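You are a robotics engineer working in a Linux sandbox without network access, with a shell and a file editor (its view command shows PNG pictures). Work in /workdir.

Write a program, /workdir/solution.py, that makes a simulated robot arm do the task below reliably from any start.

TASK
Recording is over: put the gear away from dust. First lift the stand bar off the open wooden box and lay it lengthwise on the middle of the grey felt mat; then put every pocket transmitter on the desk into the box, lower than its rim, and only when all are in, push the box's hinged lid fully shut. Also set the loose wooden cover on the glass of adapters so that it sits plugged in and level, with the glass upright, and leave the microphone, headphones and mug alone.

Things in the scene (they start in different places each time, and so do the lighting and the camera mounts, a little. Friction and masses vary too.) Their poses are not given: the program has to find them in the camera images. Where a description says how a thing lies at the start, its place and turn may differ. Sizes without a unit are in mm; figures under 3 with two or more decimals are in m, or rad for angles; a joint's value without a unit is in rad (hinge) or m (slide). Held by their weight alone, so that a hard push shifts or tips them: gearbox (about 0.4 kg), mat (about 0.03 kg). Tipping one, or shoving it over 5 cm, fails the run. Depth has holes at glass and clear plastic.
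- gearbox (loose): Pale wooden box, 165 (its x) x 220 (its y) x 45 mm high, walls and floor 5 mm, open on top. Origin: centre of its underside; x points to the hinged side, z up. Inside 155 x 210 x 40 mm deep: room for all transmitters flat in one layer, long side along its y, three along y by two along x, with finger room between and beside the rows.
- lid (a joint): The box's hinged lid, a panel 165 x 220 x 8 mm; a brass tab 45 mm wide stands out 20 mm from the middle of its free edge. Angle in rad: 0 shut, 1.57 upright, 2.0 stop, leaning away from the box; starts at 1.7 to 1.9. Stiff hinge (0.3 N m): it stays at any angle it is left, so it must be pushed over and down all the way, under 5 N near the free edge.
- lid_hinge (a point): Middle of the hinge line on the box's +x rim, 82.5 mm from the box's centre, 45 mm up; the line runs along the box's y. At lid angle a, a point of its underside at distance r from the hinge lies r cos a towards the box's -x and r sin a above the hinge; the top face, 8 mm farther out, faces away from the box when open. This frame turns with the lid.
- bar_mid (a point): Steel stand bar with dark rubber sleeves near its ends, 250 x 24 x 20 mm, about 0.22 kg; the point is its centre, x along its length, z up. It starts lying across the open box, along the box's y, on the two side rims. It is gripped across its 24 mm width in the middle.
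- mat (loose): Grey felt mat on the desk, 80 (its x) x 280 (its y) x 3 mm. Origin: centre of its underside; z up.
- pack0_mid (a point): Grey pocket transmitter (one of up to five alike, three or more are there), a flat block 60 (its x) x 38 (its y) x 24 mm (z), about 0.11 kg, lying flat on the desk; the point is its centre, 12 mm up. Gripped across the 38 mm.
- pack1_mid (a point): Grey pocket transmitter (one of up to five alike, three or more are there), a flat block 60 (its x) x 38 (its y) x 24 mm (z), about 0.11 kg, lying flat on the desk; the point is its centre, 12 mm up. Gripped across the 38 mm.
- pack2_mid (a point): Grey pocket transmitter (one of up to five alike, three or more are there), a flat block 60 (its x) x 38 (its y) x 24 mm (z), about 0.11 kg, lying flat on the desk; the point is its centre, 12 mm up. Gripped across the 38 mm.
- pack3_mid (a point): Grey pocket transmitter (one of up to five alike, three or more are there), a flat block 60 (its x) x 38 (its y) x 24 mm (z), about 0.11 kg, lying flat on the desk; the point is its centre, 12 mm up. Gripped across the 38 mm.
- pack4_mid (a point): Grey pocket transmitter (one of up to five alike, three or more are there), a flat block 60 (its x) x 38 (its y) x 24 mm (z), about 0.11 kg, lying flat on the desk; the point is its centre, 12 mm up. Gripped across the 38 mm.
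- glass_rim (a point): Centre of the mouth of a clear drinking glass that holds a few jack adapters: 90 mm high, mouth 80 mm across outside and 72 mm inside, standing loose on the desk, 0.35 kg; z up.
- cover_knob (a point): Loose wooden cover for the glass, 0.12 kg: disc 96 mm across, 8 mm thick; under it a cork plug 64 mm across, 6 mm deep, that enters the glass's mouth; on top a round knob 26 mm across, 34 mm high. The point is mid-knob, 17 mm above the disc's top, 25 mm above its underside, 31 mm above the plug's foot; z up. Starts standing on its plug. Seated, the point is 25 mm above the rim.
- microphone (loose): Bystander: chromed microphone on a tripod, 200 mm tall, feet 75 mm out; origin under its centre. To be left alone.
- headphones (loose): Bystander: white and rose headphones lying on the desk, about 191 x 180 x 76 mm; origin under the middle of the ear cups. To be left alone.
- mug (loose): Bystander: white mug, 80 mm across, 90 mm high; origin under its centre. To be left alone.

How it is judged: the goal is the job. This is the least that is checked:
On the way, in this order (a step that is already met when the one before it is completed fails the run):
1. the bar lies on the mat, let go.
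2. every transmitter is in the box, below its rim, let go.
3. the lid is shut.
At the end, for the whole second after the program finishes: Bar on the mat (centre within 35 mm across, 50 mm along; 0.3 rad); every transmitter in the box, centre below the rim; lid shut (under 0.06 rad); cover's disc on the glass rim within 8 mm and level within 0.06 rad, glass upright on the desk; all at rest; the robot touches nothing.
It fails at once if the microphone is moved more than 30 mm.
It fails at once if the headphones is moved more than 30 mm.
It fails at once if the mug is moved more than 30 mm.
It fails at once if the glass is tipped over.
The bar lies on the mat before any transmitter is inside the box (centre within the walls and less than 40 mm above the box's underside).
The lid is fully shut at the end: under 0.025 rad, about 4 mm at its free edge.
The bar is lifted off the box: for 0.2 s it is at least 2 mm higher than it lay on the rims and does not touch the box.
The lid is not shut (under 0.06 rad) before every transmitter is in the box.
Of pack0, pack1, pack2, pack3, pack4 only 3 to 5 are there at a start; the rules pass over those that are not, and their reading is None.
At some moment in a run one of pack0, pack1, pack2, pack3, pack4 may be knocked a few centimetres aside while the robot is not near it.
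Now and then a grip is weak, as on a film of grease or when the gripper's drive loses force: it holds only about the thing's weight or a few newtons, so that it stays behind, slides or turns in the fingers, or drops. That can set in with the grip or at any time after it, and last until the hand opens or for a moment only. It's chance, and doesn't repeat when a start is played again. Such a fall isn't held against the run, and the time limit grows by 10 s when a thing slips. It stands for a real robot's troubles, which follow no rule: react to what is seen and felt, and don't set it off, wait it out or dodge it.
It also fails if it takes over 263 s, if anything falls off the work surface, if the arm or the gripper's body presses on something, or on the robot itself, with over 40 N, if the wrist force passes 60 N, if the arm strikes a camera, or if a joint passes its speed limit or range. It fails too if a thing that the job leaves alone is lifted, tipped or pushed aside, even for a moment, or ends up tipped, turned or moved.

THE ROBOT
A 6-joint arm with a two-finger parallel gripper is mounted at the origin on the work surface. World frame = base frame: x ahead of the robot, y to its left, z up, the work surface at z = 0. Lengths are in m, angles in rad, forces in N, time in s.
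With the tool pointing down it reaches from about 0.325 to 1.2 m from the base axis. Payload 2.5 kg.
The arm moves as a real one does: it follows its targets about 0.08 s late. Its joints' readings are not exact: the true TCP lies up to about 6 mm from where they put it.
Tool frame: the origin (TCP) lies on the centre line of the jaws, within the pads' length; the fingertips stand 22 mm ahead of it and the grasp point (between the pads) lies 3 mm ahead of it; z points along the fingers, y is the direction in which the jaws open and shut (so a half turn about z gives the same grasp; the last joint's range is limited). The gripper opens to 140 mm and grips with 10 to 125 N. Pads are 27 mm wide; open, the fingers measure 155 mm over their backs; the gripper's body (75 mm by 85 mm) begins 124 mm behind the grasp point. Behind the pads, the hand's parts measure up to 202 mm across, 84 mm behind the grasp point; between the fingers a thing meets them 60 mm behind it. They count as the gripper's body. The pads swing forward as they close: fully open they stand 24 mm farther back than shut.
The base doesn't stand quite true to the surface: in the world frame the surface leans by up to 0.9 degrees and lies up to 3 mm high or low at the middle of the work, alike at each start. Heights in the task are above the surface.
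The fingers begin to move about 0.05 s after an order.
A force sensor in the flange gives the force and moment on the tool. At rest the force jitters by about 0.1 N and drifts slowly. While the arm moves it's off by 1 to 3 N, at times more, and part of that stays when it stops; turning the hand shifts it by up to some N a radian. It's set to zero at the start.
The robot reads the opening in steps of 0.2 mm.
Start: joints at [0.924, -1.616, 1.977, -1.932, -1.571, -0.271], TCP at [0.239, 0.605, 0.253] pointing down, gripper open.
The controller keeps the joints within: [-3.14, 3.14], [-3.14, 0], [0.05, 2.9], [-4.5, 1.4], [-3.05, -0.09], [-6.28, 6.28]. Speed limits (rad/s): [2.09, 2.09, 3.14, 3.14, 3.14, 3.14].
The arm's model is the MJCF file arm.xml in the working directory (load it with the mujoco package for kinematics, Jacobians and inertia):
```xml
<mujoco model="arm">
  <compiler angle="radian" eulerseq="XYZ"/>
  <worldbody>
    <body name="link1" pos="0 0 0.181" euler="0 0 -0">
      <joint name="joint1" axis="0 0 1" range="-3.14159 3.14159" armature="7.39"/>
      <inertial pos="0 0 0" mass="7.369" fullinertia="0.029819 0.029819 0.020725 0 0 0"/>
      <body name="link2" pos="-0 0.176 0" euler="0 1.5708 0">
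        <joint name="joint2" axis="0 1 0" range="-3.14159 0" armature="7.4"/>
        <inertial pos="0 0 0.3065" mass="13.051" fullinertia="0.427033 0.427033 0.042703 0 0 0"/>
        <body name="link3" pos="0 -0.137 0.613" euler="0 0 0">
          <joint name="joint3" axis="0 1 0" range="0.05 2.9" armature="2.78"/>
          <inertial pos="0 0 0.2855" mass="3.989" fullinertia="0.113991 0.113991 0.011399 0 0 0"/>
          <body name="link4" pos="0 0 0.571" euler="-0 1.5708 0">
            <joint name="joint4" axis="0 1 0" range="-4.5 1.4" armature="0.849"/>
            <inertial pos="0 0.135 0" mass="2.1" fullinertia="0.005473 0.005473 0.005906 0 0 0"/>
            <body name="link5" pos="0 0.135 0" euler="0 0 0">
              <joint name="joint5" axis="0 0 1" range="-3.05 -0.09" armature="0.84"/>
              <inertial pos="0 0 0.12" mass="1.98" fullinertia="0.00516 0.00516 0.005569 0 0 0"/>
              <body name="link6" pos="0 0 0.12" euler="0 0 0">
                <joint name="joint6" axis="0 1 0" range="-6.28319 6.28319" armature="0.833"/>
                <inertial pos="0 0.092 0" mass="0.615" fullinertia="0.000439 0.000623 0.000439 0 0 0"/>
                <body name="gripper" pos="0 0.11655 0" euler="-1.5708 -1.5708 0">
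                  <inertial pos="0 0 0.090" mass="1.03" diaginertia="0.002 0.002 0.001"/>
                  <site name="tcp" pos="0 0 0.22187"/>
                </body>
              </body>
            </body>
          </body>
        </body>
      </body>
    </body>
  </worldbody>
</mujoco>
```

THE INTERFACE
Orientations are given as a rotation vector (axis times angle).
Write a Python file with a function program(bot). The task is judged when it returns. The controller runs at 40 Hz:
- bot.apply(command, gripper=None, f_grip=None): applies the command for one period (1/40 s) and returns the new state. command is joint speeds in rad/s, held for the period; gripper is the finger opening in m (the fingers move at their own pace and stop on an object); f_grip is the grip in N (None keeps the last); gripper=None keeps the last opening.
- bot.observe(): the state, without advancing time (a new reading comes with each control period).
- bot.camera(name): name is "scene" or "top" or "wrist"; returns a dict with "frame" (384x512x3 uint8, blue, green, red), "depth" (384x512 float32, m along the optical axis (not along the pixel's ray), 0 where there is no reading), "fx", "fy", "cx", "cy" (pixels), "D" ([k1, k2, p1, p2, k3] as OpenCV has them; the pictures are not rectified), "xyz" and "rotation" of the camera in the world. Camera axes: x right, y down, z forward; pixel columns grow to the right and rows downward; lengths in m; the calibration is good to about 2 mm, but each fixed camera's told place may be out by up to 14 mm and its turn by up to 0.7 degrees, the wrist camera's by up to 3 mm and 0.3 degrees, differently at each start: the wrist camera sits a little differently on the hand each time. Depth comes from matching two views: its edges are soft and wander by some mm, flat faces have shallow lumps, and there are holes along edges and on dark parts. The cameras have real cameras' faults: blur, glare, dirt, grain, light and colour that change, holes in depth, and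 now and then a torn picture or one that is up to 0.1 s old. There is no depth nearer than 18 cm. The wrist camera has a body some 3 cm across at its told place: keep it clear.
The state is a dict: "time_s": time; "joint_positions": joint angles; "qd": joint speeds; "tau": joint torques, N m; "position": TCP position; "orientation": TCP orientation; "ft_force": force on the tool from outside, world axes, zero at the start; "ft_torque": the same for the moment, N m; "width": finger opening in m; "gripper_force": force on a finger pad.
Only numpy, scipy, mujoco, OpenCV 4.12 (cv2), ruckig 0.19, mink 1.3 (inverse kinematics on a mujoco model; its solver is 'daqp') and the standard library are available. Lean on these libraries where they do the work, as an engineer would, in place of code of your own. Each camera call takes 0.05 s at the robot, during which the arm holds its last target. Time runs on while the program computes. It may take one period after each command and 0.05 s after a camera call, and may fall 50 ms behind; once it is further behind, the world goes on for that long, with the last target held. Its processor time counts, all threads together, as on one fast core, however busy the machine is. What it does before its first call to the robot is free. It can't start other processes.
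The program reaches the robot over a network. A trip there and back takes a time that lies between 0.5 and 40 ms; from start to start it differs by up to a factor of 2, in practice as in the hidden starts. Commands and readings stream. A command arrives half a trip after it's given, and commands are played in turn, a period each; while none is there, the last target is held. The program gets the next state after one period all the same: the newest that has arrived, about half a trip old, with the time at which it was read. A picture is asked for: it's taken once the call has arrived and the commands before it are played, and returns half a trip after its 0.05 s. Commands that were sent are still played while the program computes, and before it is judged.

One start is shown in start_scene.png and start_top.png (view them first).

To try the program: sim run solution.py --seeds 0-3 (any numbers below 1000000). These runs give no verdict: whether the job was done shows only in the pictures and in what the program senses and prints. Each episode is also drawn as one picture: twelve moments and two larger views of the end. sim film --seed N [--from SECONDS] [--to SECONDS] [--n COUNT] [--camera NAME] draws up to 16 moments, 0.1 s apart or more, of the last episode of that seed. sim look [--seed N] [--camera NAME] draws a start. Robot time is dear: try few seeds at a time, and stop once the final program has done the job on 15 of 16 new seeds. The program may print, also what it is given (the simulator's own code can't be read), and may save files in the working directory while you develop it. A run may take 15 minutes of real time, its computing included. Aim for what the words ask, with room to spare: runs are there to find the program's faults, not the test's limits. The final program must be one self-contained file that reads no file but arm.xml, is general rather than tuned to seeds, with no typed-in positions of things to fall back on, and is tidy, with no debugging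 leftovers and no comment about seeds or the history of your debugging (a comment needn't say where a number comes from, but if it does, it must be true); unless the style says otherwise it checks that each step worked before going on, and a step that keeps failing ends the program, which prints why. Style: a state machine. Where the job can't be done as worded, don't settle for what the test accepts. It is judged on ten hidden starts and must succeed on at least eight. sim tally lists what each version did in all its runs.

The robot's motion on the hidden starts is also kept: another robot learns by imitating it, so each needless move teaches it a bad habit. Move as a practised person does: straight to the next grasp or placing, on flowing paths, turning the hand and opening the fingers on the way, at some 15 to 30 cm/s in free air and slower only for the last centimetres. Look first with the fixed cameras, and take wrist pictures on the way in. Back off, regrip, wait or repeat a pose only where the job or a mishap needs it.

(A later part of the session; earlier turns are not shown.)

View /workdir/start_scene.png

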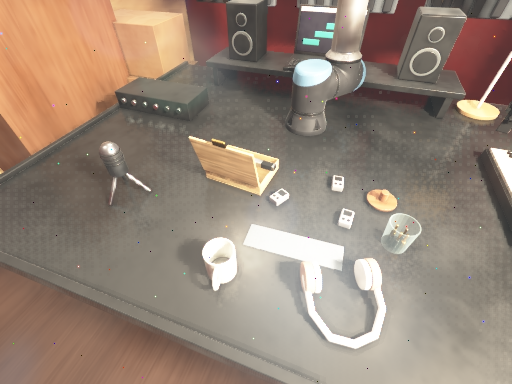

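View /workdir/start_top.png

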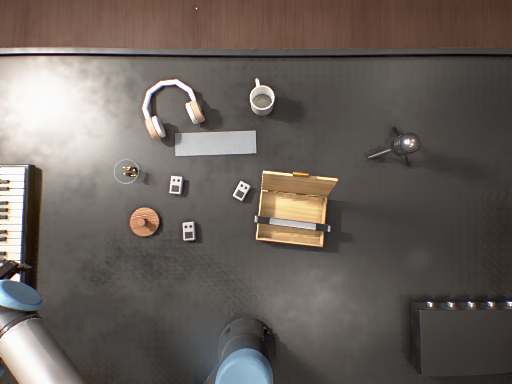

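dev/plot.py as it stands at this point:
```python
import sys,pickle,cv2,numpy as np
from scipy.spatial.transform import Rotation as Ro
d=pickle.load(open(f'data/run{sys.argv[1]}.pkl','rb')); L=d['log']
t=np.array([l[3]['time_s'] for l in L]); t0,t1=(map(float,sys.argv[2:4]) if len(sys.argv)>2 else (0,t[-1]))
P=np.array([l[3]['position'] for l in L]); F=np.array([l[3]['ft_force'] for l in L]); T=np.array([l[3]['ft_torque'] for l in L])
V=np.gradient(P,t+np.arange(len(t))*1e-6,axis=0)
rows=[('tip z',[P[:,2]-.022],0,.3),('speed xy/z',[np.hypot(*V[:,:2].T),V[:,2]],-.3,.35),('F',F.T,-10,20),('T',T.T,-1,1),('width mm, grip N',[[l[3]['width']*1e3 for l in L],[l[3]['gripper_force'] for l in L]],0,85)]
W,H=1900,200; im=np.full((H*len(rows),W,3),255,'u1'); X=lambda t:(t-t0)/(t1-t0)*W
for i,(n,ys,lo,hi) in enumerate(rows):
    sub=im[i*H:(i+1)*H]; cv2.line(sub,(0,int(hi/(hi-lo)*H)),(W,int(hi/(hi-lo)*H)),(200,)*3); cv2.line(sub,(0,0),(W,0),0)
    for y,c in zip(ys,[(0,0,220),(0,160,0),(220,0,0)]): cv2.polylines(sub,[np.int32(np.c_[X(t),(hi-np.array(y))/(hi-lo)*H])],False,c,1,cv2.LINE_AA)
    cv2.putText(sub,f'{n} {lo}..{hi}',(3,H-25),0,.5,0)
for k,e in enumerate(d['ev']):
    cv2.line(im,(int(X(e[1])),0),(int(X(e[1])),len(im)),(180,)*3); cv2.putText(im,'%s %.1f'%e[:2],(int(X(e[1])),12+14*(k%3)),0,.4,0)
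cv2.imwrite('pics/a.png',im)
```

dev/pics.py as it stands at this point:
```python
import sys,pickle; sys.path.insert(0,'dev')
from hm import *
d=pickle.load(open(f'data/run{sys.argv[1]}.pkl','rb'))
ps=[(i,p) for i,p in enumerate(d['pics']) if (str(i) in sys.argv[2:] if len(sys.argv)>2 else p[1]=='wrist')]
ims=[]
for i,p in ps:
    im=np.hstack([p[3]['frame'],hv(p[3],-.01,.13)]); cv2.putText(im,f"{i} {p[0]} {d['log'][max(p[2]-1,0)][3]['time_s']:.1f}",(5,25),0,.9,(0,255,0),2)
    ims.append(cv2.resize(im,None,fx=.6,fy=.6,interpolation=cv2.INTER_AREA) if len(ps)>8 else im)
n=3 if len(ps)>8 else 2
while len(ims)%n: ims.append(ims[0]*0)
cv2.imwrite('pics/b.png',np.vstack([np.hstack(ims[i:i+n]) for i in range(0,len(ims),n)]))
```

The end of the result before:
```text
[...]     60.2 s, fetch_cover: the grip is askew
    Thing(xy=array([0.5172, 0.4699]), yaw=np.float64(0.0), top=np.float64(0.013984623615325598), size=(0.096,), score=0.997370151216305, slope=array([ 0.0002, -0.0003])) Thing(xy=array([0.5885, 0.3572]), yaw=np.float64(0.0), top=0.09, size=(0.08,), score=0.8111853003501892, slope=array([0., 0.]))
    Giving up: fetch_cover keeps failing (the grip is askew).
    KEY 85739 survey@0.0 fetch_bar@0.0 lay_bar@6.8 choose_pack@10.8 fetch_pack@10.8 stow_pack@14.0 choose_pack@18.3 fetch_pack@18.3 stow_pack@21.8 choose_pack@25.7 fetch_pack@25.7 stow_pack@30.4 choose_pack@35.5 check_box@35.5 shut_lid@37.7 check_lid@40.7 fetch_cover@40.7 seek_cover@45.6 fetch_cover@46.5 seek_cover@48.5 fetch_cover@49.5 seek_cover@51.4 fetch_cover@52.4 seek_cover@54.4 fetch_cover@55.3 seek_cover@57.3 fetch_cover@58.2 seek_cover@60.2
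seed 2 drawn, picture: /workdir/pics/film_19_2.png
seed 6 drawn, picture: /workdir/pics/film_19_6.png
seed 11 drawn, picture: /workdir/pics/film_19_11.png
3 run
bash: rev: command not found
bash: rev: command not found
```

```bash
cd /workdir; python dev/plot.py 85739 0 46; python - <<'E'
import pickle,numpy as np
np.set_printoptions(precision=2,suppress=True)
d=pickle.load(open('data/run85739.pkl','rb'))
print([(i,p[0],p[1]) for i,p in enumerate(d['pics'])][:28])
for l in d['log']:
    s=l[3]
    if 30.2<s['time_s']<35.6 and round(s['time_s']*40)%4==0: print('%.2f z%.4f w%.1f g%.1f'%(s['time_s'],s['position'][2],s['width']*1e3,s['gripper_force']),s['ft_force'])
E
python dev/pics.py 85739 3 8 13 18 19 20 21 23
```

View /workdir/pics/a.png

View /workdir/pics/b.png

```text
[(0, 'survey', 'wrist'), (1, 'survey', 'top'), (2, 'survey', 'scene'), (3, 'fetch_bar', 'wrist'), (4, 'lay_bar', 'wrist'), (5, 'lay_bar', 'wrist'), (6, 'choose_pack', 'top'), (7, 'choose_pack', 'scene'), (8, 'fetch_pack', 'wrist'), (9, 'stow_pack', 'wrist'), (10, 'stow_pack', 'wrist'), (11, 'choose_pack', 'top'), (12, 'choose_pack', 'scene'), (13, 'fetch_pack', 'wrist'), (14, 'stow_pack', 'wrist'), (15, 'stow_pack', 'wrist'), (16, 'choose_pack', 'top'), (17, 'choose_pack', 'scene'), (18, 'fetch_pack', 'wrist'), (19, 'stow_pack', 'wrist'), (20, 'stow_pack', 'wrist'), (21, 'choose_pack', 'top'), (22, 'choose_pack', 'scene'), (23, 'check_box', 'wrist'), (24, 'check_lid', 'wrist'), (25, 'fetch_cover', 'wrist'), (26, 'seek_cover', 'wrist'), (27, 'fetch_cover', 'wrist')]
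30.21 z0.0309 w58.0 g0.0 [ 3.23  3.04 -1.  ]
30.31 z0.0299 w50.1 g0.0 [3.42 3.04 0.09]
30.41 z0.0302 w37.1 g20.2 [ 3.49  3.03 -0.54]
30.51 z0.0302 w37.1 g20.3 [ 3.52  3.08 -0.4 ]
30.61 z0.0316 w37.1 g20.2 [ 3.71  3.34 -2.27]
30.71 z0.0403 w37.1 g20.2 [ 4.06  2.73 -2.95]
30.81 z0.0589 w37.1 g20.2 [ 2.81  2.96 -2.37]
30.91 z0.0831 w37.1 g20.2 [ 4.91  2.76 -0.36]
31.01 z0.1050 w37.1 g20.2 [4.46 3.17 0.8 ]
31.11 z0.1188 w37.1 g20.2 [4.12 4.91 0.65]
31.21 z0.1241 w37.1 g20.2 [4.39 3.54 0.32]
31.31 z0.1243 w37.1 g20.2 [ 4.31  2.9  -0.82]
31.41 z0.1240 w37.1 g20.2 [ 3.83  3.18 -1.44]
31.51 z0.1238 w37.1 g20.2 [ 3.28  4.01 -0.66]
31.61 z0.1235 w37.1 g20.2 [ 4.15  2.98 -0.09]
31.71 z0.1233 w37.1 g20.2 [ 3.75  3.6  -0.31]
31.81 z0.1231 w37.1 g20.2 [ 3.93  3.34 -0.86]
31.91 z0.1228 w37.1 g20.2 [ 3.66  2.73 -1.9 ]
32.01 z0.1226 w37.1 g20.2 [ 4.36  3.52 -0.92]
32.11 z0.1224 w37.1 g20.2 [ 3.47  3.55 -0.13]
32.21 z0.1221 w37.1 g20.2 [ 3.56  3.28 -0.46]
32.31 z0.1219 w37.1 g20.2 [ 3.44  2.54 -1.41]
32.41 z0.1216 w37.1 g20.2 [ 2.96  2.42 -0.47]
32.51 z0.1214 w37.1 g19.6 [ 3.26  3.83 -1.99]
32.61 z0.1211 w37.1 g19.6 [ 3.94  2.87 -1.1 ]
32.71 z0.1208 w37.1 g19.6 [ 2.7   3.36 -1.39]
32.81 z0.1206 w37.1 g19.6 [ 3.79  3.06 -0.94]
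32.91 z0.1203 w37.1 g19.6 [ 3.89  3.44 -1.79]
33.01 z0.1200 w37.1 g19.6 [ 3.9   3.54 -1.04]
33.11 z0.1197 w37.1 g19.6 [ 2.51  1.75 -0.44]
33.21 z0.1194 w37.1 g19.6 [ 2.9   4.15 -0.52]
33.31 z0.1192 w37.1 g19.6 [ 3.47  3.3  -0.94]
33.41 z0.1188 w37.1 g19.6 [ 3.72  3.98 -0.8 ]
33.51 z0.1158 w37.1 g19.6 [3.87 2.95 0.4 ]
33.61 z0.1075 w37.1 g19.6 [ 2.96  1.84 -0.39]
33.71 z0.0981 w37.1 g19.6 [ 2.55  1.63 -2.33]
33.90 z0.0928 w37.1 g19.6 [ 3.99  3.02 -0.65]
34.00 z0.0920 w37.1 g19.6 [3.87 2.69 0.23]
34.10 z0.0856 w37.1 g19.6 [3.24 2.06 1.27]
34.20 z0.0720 w37.1 g19.6 [ 3.4   3.16 -1.29]
34.30 z0.0560 w37.1 g19.6 [ 3.16  2.59 -0.45]
34.40 z0.0415 w37.1 g19.6 [ 3.11  2.89 -1.1 ]
34.50 z0.0338 w37.1 g19.6 [ 3.19  3.55 -1.42]
34.60 z0.0329 w37.1 g19.6 [ 3.14  2.88 -1.06]
34.70 z0.0331 w37.1 g19.6 [ 3.11  3.04 -1.01]
34.80 z0.0321 w37.1 g19.6 [ 3.94  3.07 -0.67]
34.90 z0.0309 w37.1 g19.6 [ 3.68  3.06 -0.61]
35.00 z0.0297 w37.1 g19.3 [3.63 3.1  2.67]
35.10 z0.0286 w37.1 g19.8 [3.96 3.94 2.9 ]
35.20 z0.0274 w37.1 g19.6 [3.59 4.22 2.84]
35.30 z0.0262 w37.1 g19.6 [3.84 3.88 2.77]
35.40 z0.0255 w37.1 g19.6 [3.72 3.55 2.52]
```

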